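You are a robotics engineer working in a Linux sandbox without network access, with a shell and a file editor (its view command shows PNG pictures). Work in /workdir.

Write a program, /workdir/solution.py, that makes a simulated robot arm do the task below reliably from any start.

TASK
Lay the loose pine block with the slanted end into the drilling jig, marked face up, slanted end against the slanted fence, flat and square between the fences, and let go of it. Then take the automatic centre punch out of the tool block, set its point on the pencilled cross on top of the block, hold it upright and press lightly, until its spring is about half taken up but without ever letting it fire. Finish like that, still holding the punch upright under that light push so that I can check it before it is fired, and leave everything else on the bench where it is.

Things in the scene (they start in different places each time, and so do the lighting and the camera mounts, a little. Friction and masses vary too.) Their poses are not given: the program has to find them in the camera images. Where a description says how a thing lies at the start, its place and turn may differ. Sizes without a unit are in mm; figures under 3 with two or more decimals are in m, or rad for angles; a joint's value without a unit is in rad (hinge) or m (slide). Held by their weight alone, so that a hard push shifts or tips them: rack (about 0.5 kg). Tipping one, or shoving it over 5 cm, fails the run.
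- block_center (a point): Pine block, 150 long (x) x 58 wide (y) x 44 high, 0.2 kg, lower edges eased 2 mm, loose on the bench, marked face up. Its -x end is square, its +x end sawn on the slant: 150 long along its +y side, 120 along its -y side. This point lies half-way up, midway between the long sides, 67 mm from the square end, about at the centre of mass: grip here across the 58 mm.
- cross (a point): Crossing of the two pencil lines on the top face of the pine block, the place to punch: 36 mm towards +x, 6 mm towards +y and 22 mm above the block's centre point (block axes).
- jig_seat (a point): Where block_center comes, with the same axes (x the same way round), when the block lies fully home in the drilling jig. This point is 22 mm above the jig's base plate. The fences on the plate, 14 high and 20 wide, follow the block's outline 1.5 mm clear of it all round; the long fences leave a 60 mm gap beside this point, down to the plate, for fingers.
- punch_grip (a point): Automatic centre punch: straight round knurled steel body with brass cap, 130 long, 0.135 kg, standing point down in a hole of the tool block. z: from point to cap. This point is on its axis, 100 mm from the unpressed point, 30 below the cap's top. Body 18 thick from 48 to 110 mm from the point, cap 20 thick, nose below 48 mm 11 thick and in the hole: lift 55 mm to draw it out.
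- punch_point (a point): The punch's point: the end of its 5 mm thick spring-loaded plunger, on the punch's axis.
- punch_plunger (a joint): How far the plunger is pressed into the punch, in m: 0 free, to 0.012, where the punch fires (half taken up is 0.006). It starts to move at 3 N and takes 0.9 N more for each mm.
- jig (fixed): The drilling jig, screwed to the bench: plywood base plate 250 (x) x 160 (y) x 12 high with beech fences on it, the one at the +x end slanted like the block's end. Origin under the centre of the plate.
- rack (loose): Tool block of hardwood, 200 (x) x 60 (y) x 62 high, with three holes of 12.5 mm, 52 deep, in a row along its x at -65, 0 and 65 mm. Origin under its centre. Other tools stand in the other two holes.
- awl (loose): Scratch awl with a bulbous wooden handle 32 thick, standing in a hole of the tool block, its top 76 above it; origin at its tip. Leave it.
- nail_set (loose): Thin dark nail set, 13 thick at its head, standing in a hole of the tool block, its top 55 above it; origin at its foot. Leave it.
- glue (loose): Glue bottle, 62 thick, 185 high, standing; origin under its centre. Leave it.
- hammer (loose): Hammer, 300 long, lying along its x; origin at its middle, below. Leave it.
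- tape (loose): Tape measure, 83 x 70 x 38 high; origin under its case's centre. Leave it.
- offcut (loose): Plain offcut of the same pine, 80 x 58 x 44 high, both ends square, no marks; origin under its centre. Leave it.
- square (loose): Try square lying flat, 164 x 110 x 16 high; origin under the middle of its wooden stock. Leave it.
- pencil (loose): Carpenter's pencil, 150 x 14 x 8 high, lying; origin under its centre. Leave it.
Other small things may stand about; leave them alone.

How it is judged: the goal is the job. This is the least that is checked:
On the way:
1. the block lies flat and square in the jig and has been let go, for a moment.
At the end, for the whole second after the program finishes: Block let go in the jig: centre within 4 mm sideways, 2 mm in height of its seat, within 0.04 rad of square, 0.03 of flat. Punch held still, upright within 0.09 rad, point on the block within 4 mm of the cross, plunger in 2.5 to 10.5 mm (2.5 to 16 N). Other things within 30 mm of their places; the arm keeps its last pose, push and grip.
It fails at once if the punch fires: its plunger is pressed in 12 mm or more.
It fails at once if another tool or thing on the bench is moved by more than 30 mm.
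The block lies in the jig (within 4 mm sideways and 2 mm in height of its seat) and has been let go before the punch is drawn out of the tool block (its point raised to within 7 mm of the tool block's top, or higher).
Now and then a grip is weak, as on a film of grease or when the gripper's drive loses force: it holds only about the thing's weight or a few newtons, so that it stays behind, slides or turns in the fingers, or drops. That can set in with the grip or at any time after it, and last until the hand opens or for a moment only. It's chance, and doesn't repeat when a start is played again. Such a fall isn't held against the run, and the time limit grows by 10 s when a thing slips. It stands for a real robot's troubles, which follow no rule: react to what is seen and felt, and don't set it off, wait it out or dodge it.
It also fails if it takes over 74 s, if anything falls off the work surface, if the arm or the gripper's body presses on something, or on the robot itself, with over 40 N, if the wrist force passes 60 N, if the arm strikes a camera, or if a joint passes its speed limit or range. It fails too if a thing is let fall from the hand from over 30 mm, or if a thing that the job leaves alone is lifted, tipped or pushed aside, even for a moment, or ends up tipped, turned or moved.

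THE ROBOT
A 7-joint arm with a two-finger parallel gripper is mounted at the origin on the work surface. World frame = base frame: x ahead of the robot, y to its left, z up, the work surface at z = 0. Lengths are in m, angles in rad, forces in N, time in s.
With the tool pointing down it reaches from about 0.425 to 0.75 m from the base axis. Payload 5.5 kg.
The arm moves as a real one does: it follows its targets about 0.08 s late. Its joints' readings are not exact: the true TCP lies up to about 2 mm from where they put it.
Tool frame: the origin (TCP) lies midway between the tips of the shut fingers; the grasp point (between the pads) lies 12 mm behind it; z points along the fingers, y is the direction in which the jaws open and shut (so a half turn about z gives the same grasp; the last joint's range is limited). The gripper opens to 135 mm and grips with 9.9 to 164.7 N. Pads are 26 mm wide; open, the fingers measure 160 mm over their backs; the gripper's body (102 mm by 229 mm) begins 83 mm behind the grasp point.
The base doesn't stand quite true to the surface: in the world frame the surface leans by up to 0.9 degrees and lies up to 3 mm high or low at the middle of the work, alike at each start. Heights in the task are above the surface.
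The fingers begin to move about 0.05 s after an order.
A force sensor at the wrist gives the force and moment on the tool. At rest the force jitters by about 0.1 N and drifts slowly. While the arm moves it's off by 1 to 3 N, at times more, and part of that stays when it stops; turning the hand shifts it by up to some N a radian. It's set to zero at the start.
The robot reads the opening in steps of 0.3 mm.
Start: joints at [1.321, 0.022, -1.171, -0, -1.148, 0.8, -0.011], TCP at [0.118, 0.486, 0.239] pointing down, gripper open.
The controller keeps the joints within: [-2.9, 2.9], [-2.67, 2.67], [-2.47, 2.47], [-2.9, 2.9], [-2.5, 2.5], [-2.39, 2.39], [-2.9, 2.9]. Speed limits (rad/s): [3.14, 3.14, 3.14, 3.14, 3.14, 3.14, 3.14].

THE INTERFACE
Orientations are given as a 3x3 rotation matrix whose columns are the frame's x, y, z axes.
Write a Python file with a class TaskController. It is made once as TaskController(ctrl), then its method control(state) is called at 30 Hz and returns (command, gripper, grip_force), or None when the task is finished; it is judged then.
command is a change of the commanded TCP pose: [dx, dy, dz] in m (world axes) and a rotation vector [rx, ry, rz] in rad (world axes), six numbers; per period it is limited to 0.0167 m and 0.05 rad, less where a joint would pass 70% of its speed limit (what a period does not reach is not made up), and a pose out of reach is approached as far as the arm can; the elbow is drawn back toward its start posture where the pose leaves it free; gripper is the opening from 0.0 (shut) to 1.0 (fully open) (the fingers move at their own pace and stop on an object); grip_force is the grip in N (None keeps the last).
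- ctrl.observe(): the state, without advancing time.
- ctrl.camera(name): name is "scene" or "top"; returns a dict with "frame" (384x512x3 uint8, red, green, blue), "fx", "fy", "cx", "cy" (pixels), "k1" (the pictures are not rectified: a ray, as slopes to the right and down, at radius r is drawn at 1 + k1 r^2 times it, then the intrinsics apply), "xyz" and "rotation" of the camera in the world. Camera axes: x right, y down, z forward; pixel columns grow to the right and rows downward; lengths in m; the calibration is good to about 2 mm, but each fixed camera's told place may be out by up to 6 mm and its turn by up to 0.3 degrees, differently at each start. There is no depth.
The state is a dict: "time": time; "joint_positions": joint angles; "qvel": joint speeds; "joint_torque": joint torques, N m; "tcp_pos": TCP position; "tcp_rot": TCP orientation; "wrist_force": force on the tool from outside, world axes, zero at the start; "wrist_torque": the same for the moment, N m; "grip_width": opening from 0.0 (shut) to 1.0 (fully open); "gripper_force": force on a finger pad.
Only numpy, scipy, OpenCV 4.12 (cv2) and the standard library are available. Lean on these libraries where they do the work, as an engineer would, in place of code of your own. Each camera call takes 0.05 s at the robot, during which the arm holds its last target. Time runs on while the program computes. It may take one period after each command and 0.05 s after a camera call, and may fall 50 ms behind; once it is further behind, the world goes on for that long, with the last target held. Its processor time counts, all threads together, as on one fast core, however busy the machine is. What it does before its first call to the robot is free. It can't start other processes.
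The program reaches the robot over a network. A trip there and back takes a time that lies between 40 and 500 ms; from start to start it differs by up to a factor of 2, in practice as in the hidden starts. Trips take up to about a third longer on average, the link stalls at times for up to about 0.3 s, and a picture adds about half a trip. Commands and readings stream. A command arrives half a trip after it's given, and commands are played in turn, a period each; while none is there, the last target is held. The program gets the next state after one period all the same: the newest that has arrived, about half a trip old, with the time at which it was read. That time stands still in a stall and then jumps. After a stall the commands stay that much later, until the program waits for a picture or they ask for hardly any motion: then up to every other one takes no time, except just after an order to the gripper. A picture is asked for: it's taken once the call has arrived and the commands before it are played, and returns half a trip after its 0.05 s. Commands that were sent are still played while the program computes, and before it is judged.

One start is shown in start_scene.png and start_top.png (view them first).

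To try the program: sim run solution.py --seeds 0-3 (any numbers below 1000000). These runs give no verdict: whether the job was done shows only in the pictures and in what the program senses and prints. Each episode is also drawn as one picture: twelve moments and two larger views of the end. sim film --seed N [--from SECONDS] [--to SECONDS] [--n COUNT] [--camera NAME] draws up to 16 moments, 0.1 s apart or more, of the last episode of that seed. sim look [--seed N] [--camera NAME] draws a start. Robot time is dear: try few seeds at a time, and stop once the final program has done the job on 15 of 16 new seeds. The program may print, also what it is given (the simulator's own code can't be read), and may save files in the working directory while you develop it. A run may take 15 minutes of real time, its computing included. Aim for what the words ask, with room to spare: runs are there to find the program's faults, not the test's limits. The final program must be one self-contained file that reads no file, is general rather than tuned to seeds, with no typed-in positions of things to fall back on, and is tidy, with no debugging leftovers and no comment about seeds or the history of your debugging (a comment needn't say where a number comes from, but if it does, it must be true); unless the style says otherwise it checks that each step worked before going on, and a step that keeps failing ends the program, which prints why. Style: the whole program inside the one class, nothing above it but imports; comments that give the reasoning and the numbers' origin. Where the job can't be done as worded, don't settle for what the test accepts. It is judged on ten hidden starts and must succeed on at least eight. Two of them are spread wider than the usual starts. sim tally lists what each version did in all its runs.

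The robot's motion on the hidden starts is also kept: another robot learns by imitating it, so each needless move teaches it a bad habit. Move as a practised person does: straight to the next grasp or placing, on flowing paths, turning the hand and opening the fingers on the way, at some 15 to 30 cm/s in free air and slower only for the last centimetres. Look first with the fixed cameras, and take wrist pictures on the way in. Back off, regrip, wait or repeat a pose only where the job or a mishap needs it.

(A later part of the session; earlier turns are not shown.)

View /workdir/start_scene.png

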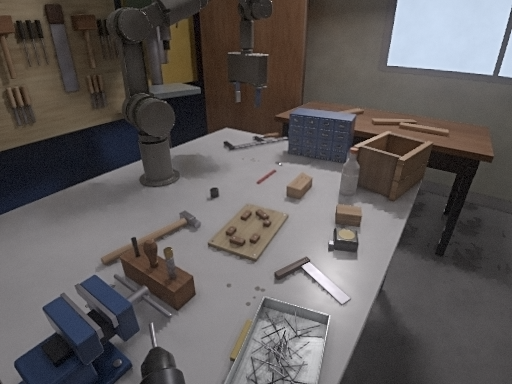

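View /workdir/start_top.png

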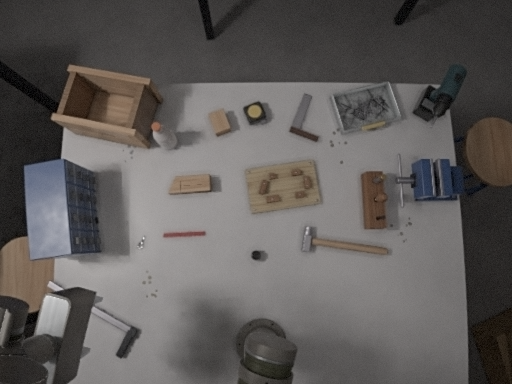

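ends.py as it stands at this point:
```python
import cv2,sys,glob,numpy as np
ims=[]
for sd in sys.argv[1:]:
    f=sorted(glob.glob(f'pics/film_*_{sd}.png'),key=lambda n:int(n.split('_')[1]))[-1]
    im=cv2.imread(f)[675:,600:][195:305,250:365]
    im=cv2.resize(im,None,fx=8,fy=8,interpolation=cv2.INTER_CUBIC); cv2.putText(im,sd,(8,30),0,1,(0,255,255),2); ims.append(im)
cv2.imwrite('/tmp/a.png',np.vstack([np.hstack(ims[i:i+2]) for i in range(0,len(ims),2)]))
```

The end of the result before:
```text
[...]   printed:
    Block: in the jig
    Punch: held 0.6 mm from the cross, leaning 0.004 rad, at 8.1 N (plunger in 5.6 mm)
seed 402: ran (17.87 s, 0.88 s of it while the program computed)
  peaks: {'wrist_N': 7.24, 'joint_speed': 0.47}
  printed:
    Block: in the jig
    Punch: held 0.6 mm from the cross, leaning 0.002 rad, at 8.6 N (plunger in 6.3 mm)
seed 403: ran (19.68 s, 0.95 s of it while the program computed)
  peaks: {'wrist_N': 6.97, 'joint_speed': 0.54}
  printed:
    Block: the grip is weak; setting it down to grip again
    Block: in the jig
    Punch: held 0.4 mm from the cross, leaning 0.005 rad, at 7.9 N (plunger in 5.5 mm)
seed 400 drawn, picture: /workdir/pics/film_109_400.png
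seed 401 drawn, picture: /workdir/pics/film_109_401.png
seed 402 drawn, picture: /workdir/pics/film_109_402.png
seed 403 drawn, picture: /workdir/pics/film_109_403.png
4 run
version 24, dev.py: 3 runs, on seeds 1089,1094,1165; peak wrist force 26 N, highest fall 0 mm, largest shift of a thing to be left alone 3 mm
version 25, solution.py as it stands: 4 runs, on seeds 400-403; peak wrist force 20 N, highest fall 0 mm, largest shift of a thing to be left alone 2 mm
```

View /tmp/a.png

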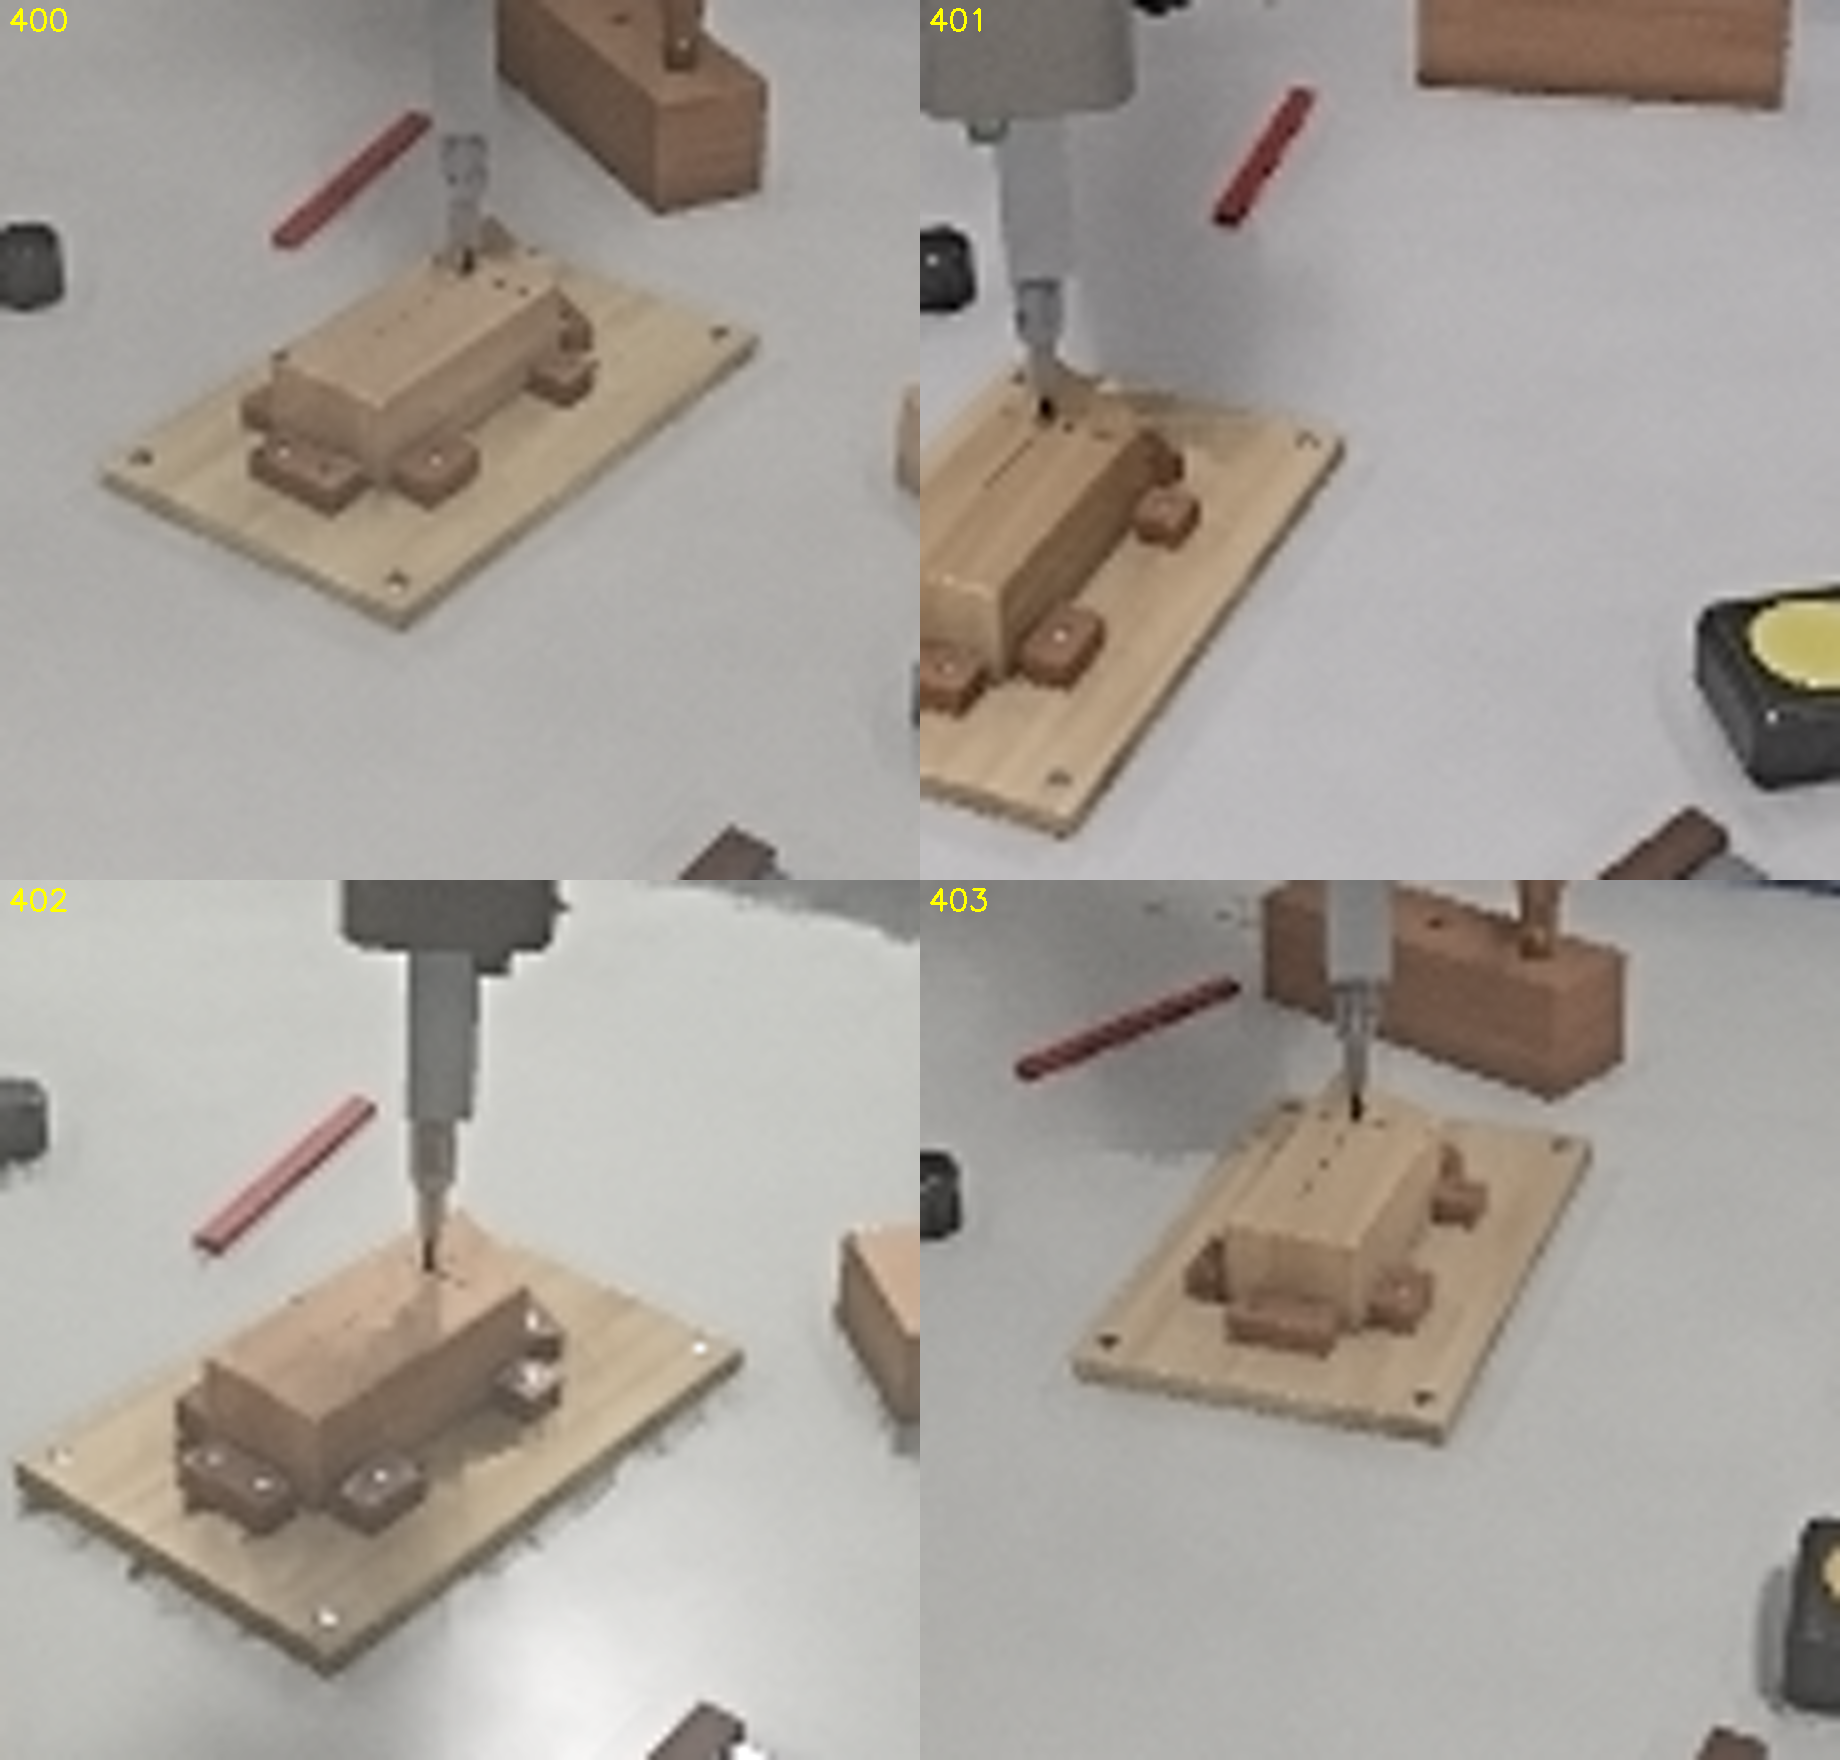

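```bash
cd /workdir && sim run solution.py --seeds 404-407 | sed 's/ (forces smoothed.*limit)//' && python3 ends.py 404 405 406 407; sim tally | tail -1
```

View /tmp/a.png

```text
seed 404: ran (23.24 s, 0.91 s of it while the program computed)
  peaks: {'wrist_N': 18.48, 'joint_speed': 0.24}
  printed:
    Block: it has landed on a fence (14 mm high); shifting it
    Block: in the jig
    Punch: held 0.7 mm from the cross, leaning 0.004 rad, at 8.5 N (plunger in 6.1 mm)
seed 405: ran (20.25 s, 0.83 s of it while the program computed)
  peaks: {'wrist_N': 7.24, 'joint_speed': 0.35}
  printed:
    Block: in the jig
    Punch: held 0.7 mm from the cross, leaning 0.003 rad, at 8.1 N (plunger in 5.7 mm)
seed 406: ran (20.06 s, 0.82 s of it while the program computed)
  peaks: {'wrist_N': 18.14, 'joint_speed': 0.33}
  printed:
    Block: in the jig
    Punch: held 1.6 mm from the cross, leaning 0.005 rad, at 8.2 N (plunger in 5.8 mm)
seed 407: ran (19.03 s, 0.88 s of it while the program computed)
  peaks: {'wrist_N': 7.35, 'joint_speed': 0.31}
  printed:
    Block: in the jig
    Punch: held 0.8 mm from the cross, leaning 0.011 rad, at 8.4 N (plunger in 6.0 mm)
seed 404 drawn, picture: /workdir/pics/film_113_404.png
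seed 405 drawn, picture: /workdir/pics/film_113_405.png
seed 406 drawn, picture: /workdir/pics/film_113_406.png
seed 407 drawn, picture: /workdir/pics/film_113_407.png
4 run
version 25, solution.py as it stands: 8 runs, on seeds 400-407; peak wrist force 20 N, highest fall 0 mm, largest shift of a thing to be left alone 2 mm
```

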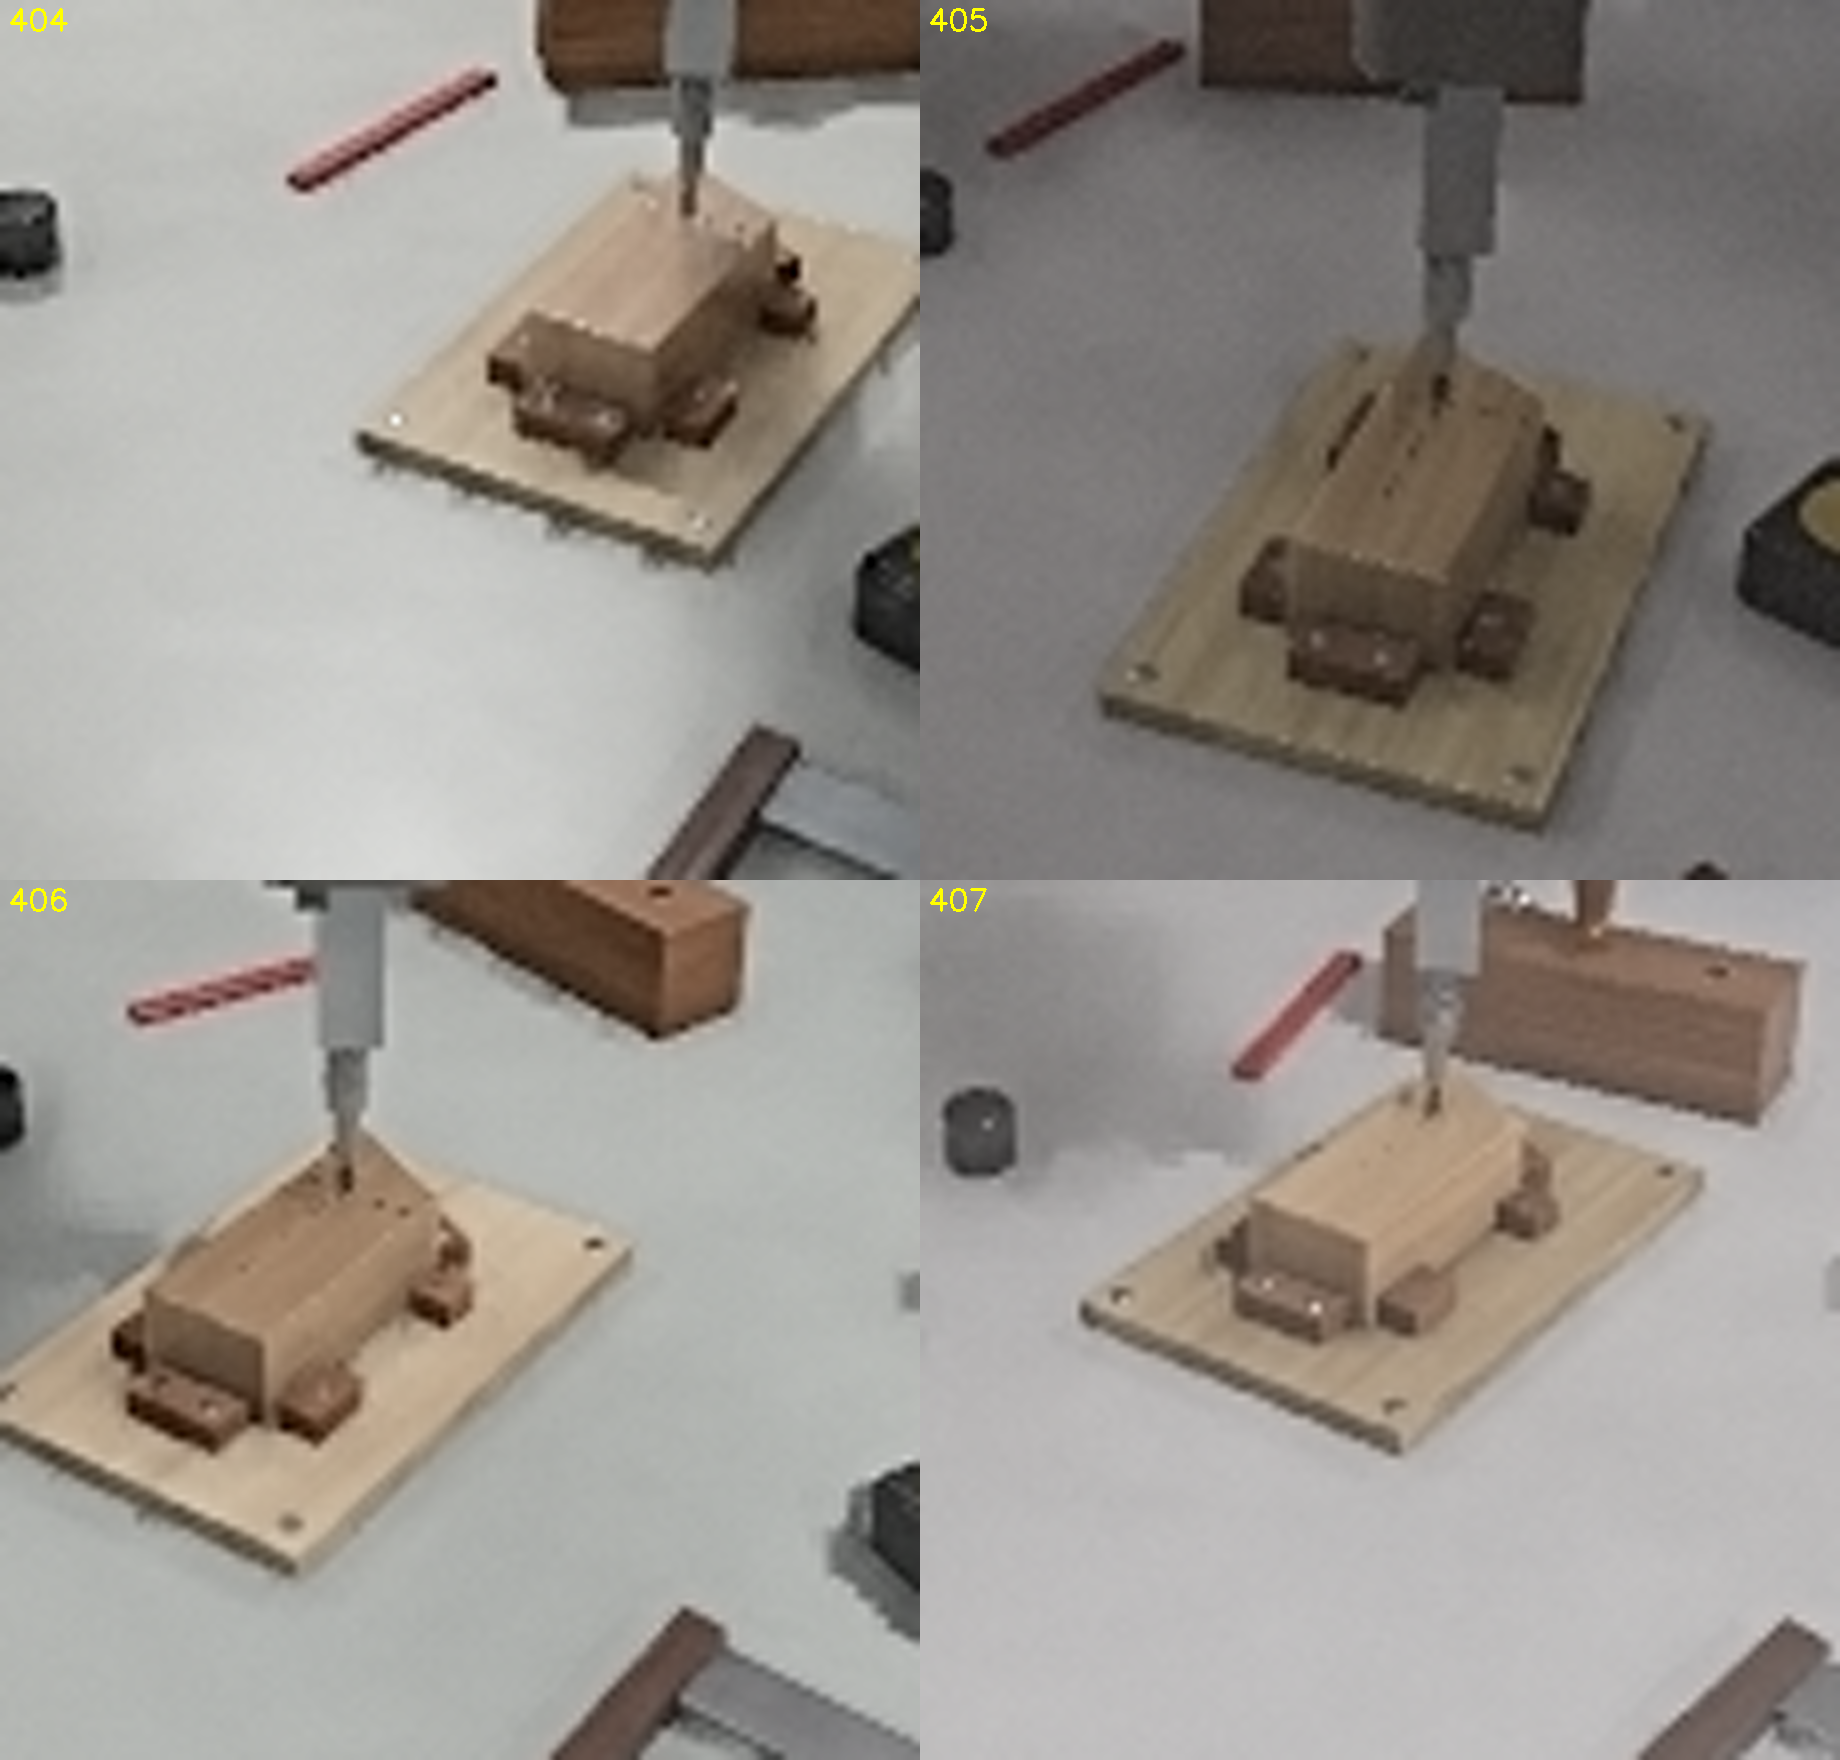

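```bash
cd /workdir && sim run solution.py --seeds 408-411 | sed 's/ (forces smoothed.*limit)//' && python3 ends.py 408 409 410 411; sim tally | tail -1
```

View /tmp/a.png

```text
seed 408: ran (19.6 s, 0.79 s of it while the program computed)
  peaks: {'wrist_N': 6.54, 'joint_speed': 0.37}
  printed:
    Block: in the jig
    Punch: held 0.6 mm from the cross, leaning 0.001 rad, at 7.6 N (plunger in 5.2 mm)
seed 409: ran (18.27 s, 0.78 s of it while the program computed)
  peaks: {'wrist_N': 7.15, 'joint_speed': 0.37}
  printed:
    Block: in the jig
    Punch: held 0.9 mm from the cross, leaning 0.003 rad, at 8.4 N (plunger in 6.0 mm)
seed 410: ran (19.4 s, 0.84 s of it while the program computed)
  peaks: {'wrist_N': 7.41, 'joint_speed': 0.28}
  printed:
    Block: in the jig
    Punch: held 0.1 mm from the cross, leaning 0.003 rad, at 8.6 N (plunger in 6.2 mm)
seed 411: ran (17.84 s, 0.76 s of it while the program computed)
  peaks: {'wrist_N': 7.48, 'joint_speed': 0.44}
  printed:
    Block: in the jig
    Punch: held 0.5 mm from the cross, leaning 0.007 rad, at 8.8 N (plunger in 6.4 mm)
seed 408 drawn, picture: /workdir/pics/film_117_408.png
seed 409 drawn, picture: /workdir/pics/film_117_409.png
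seed 410 drawn, picture: /workdir/pics/film_117_410.png
seed 411 drawn, picture: /workdir/pics/film_117_411.png
4 run
version 25, solution.py as it stands: 12 runs, on seeds 400-411; peak wrist force 20 N, highest fall 0 mm, largest shift of a thing to be left alone 2 mm
```

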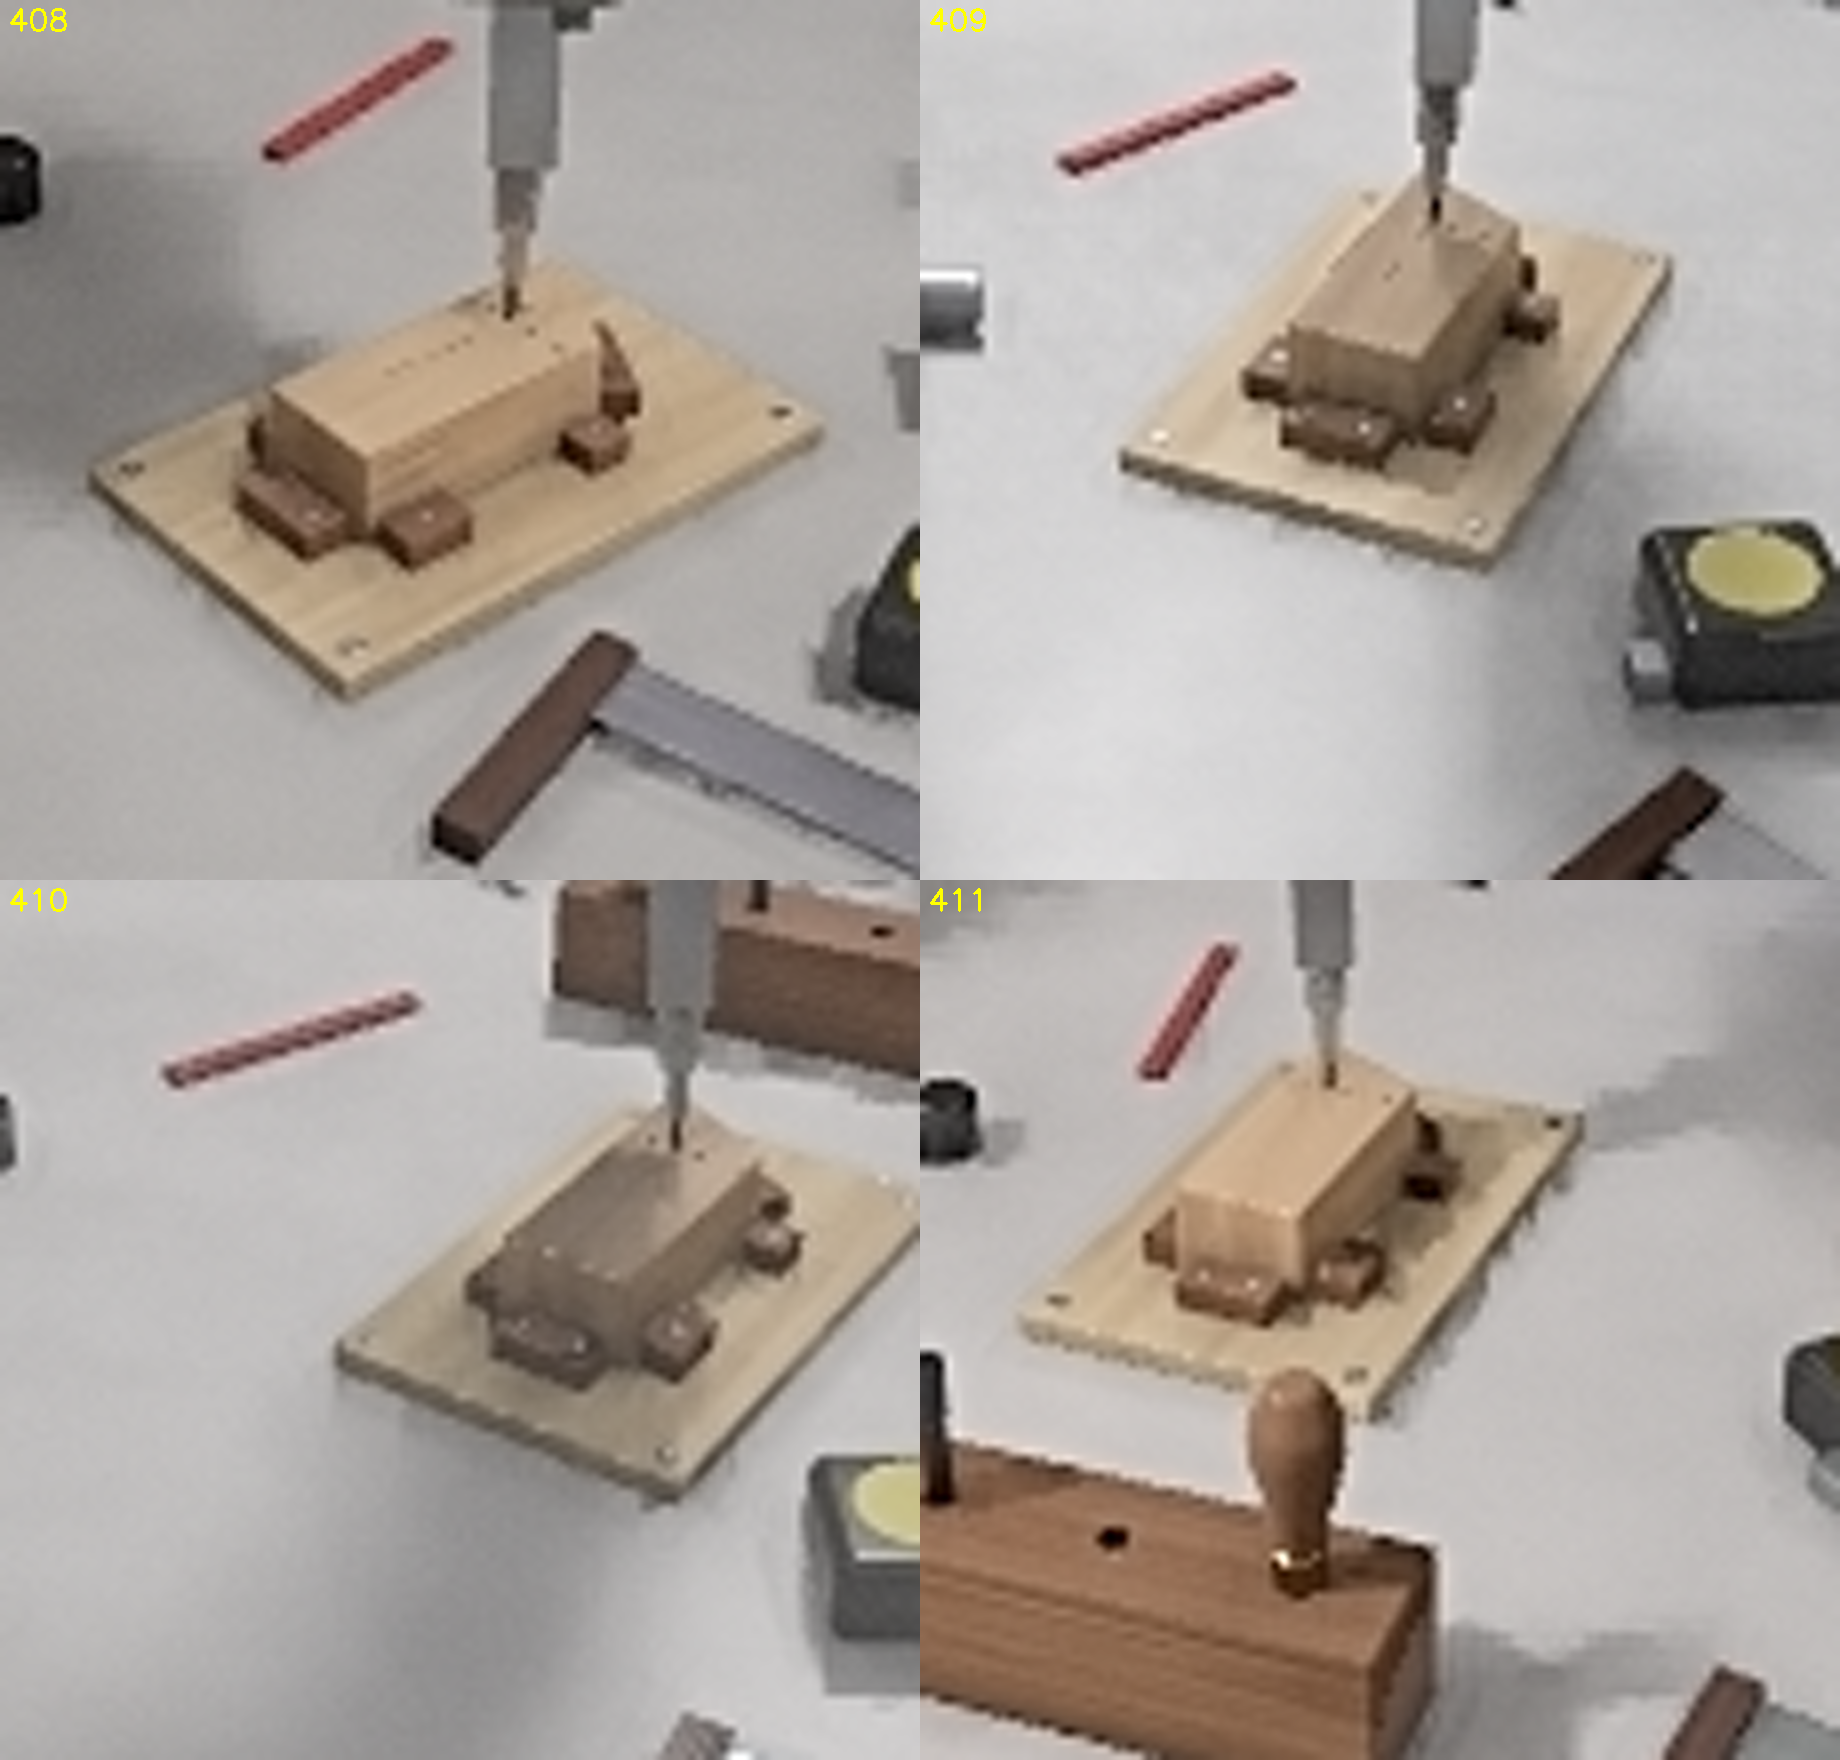

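```bash
cd /workdir && sim run solution.py --seeds 412-415 | sed 's/ (forces smoothed.*limit)//' && python3 ends.py 412 413 414 415; sim tally | tail -6; cmp solution.py v10.py && echo unchanged; grep -nE "seed|dbg|pickle|open\(" solution.py; awk 'length>120' solution.py | wc -l
```

View /tmp/a.png

```text
seed 412: ran (20.7 s, 0.82 s of it while the program computed)
  peaks: {'wrist_N': 12.6, 'joint_speed': 0.37}
  printed:
    Block: it has landed on a fence (14 mm high); shifting it
    Block: in the jig
    Punch: held 0.8 mm from the cross, leaning 0.001 rad, at 7.9 N (plunger in 5.5 mm)
seed 413: ran (17.95 s, 0.81 s of it while the program computed)
  peaks: {'wrist_N': 7.3, 'joint_speed': 0.35}
  printed:
    Block: in the jig
    Punch: held 0.4 mm from the cross, leaning 0.001 rad, at 8.4 N (plunger in 6.0 mm)
seed 414: ran (21.37 s, 0.92 s of it while the program computed)
  peaks: {'wrist_N': 41.99, 'joint_speed': 0.54}
  printed:
    Block: in the jig
    Punch: held 0.6 mm from the cross, leaning 0.006 rad, at 9.2 N (plunger in 6.9 mm)
seed 415: ran (17.52 s, 0.82 s of it while the program computed)
  peaks: {'wrist_N': 6.78, 'joint_speed': 0.33}
  printed:
    Block: in the jig
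    Punch: held 1.0 mm from the cross, leaning 0.005 rad, at 8.0 N (plunger in 5.5 mm)
seed 412 drawn, picture: /workdir/pics/film_121_412.png
seed 413 drawn, picture: /workdir/pics/film_121_413.png
seed 414 drawn, picture: /workdir/pics/film_121_414.png
seed 415 drawn, picture: /workdir/pics/film_121_415.png
4 run
version 20, dev.py: 2 runs, on seeds 8,214; peak wrist force 12 N, highest fall 0 mm, largest shift of a thing to be left alone 1 mm
version 21, solution.py: 4 runs, on seeds 308,332,341,355; peak wrist force 66 N, highest fall 0 mm, largest shift of a thing to be left alone 1 mm
version 22, dev.py: 4 runs, on seeds 1068,1089,1126,1191; peak wrist force 41 N, highest fall 0 mm, largest shift of a thing to be left alone 6 mm
version 23, solution.py: 4 runs, on seeds 1031,1081,1088,1184; peak wrist force 34 N, highest fall 0 mm, largest shift of a thing to be left alone 1 mm
version 24, dev.py: 3 runs, on seeds 1089,1094,1165; peak wrist force 26 N, highest fall 0 mm, largest shift of a thing to be left alone 3 mm
version 25, solution.py as it stands: 16 runs, on seeds 400-415; peak wrist force 42 N, highest fall 0 mm, largest shift of a thing to be left alone 2 mm
unchanged
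0
```

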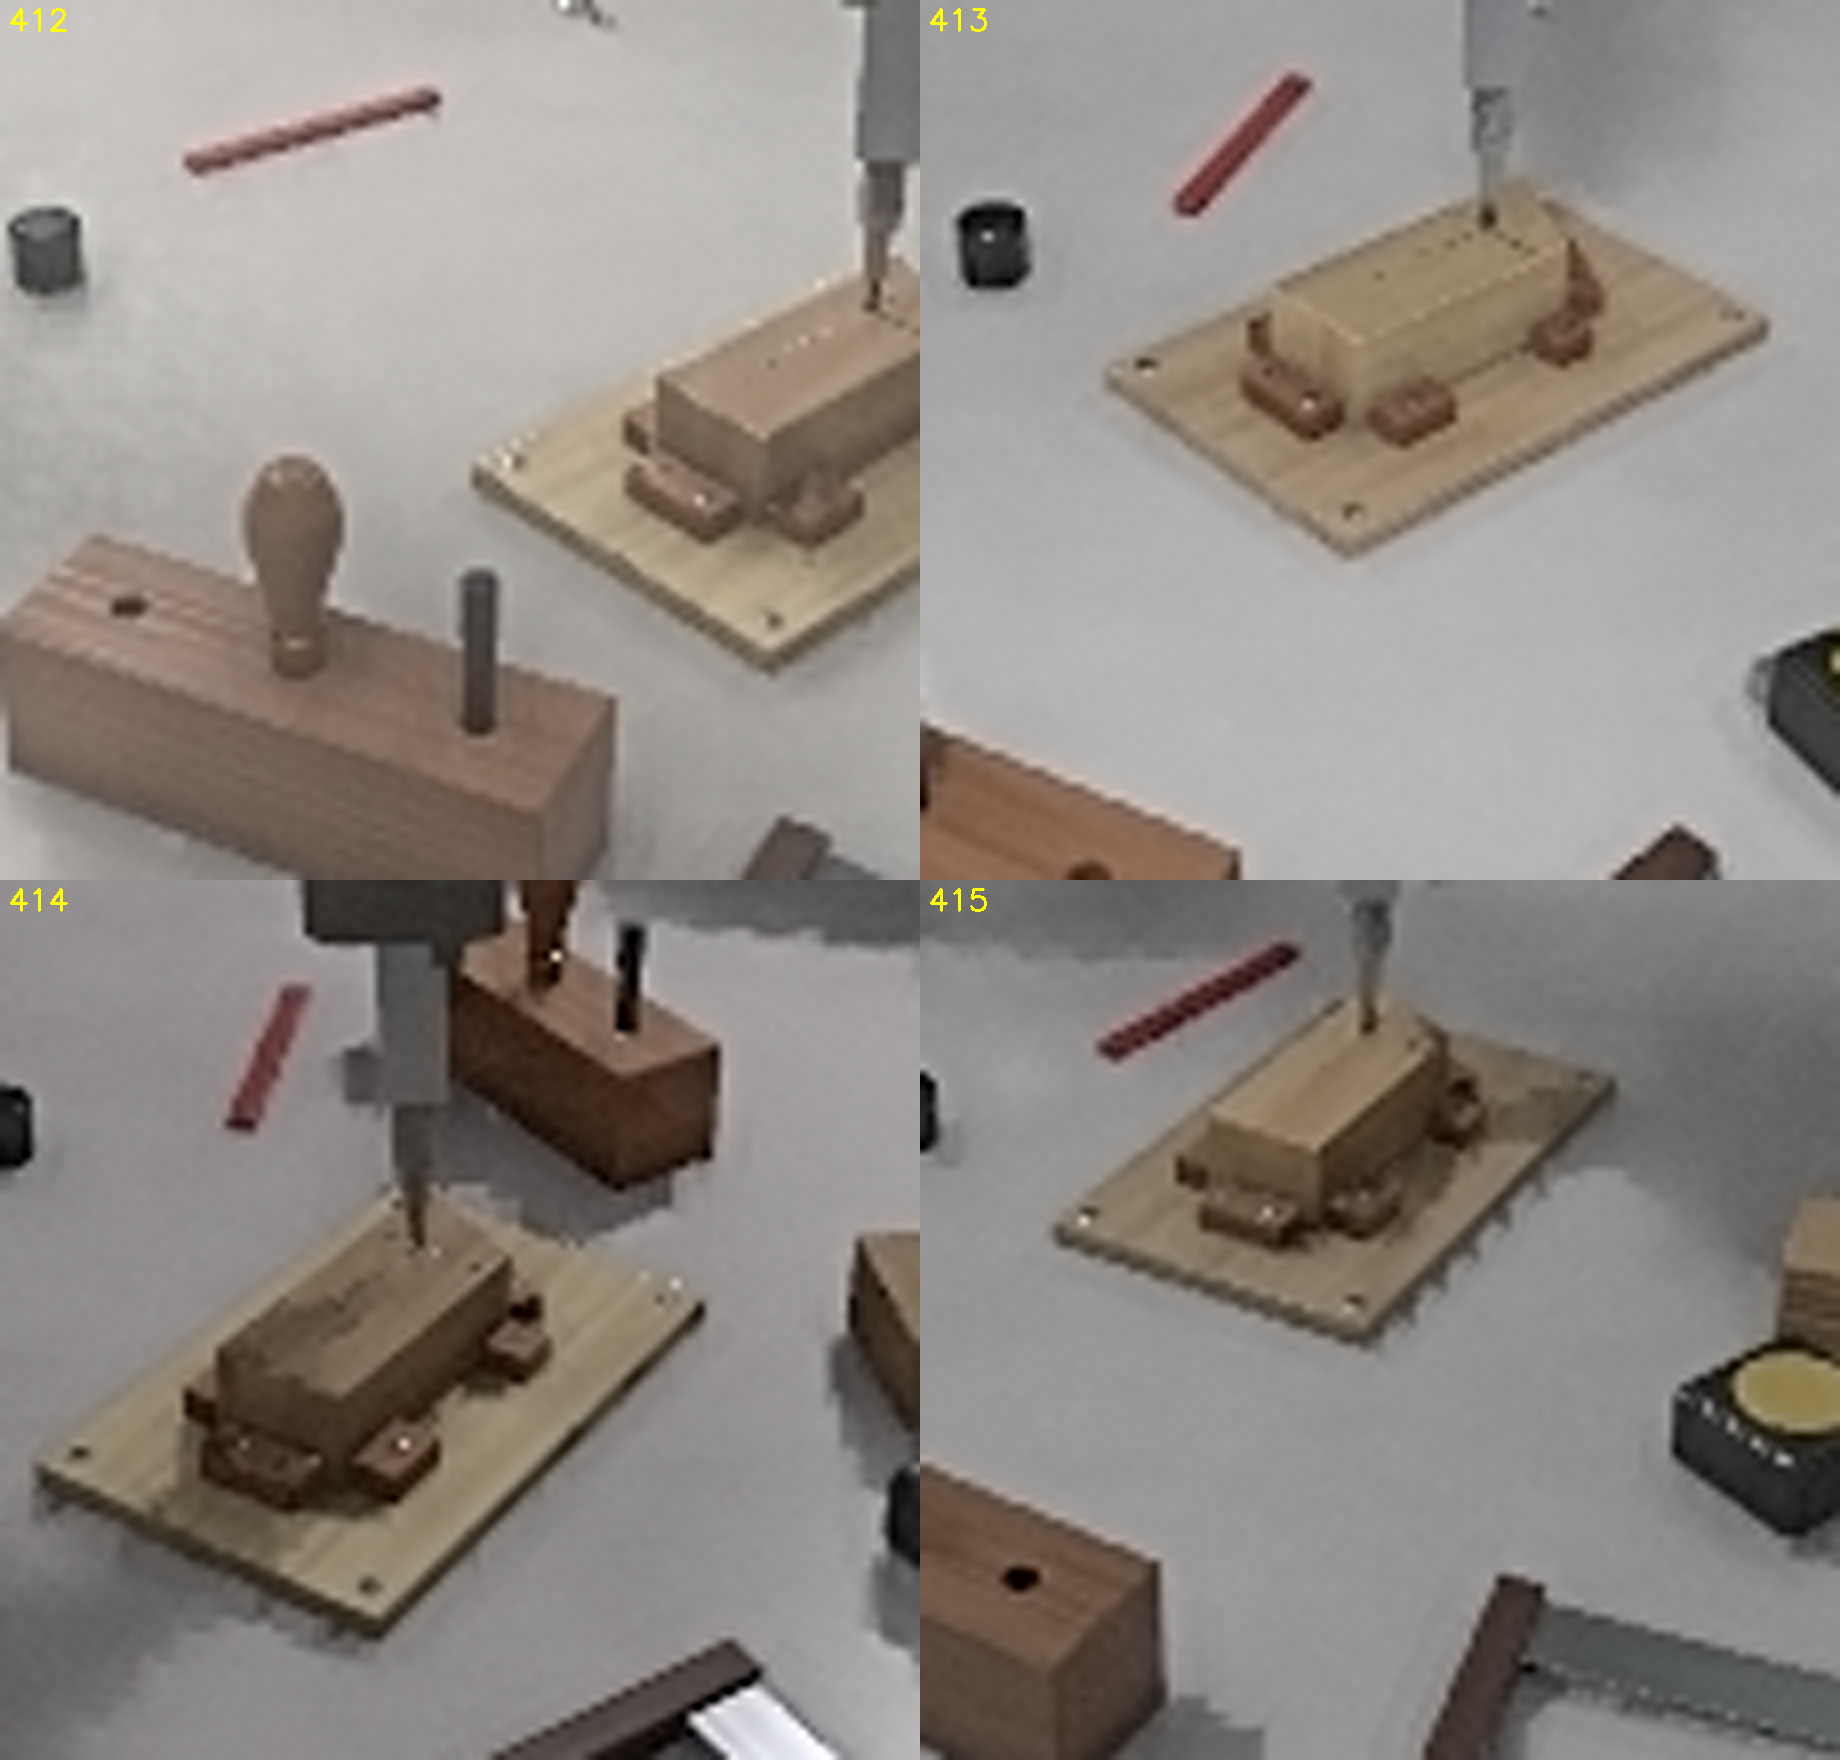

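```bash
cd /workdir && sim film --seed 414 --from 4.5 --to 16.5 --n 16 --camera scene | tee /tmp/o; cp $(grep -o '/workdir/.*png' /tmp/o) /tmp/a.png
```

View /tmp/a.png

```text
picture: /workdir/pics/part_14_414.png
```

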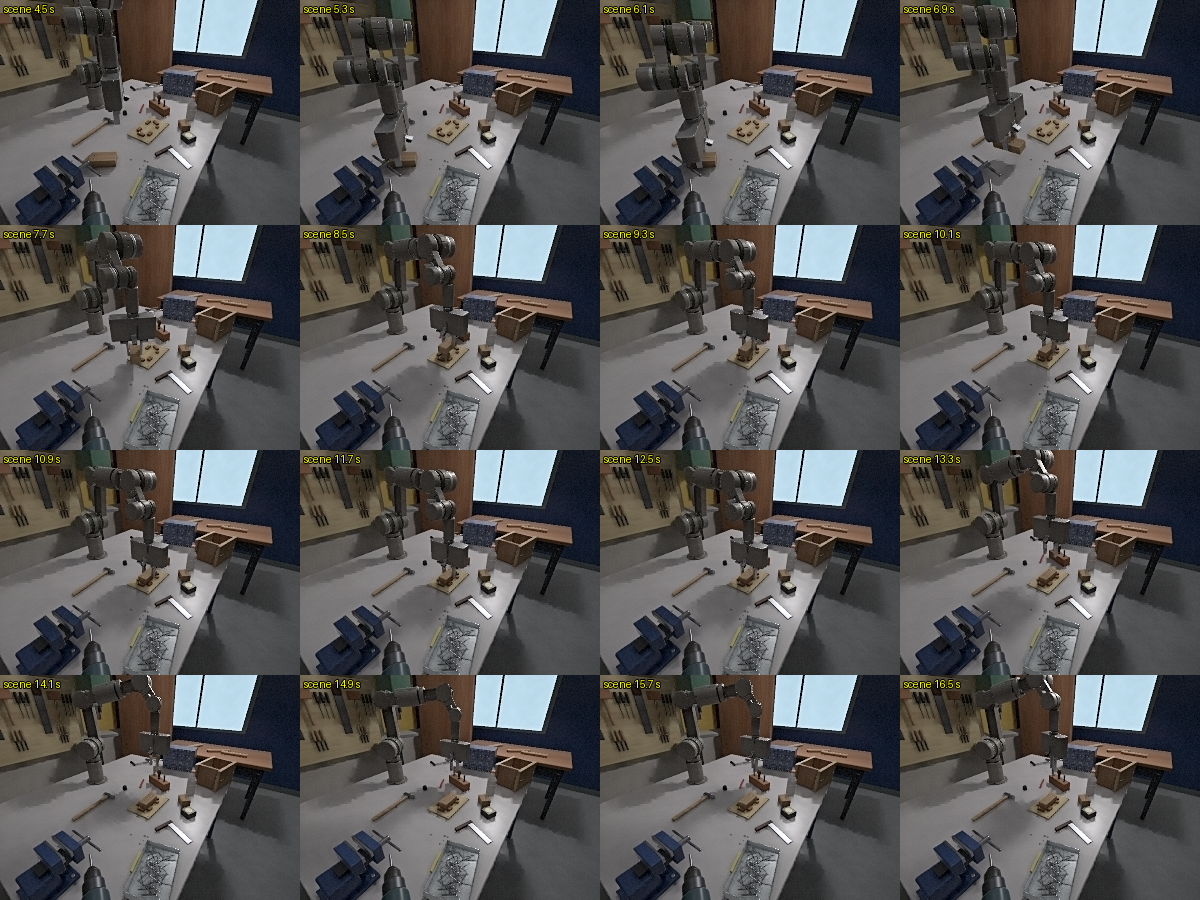

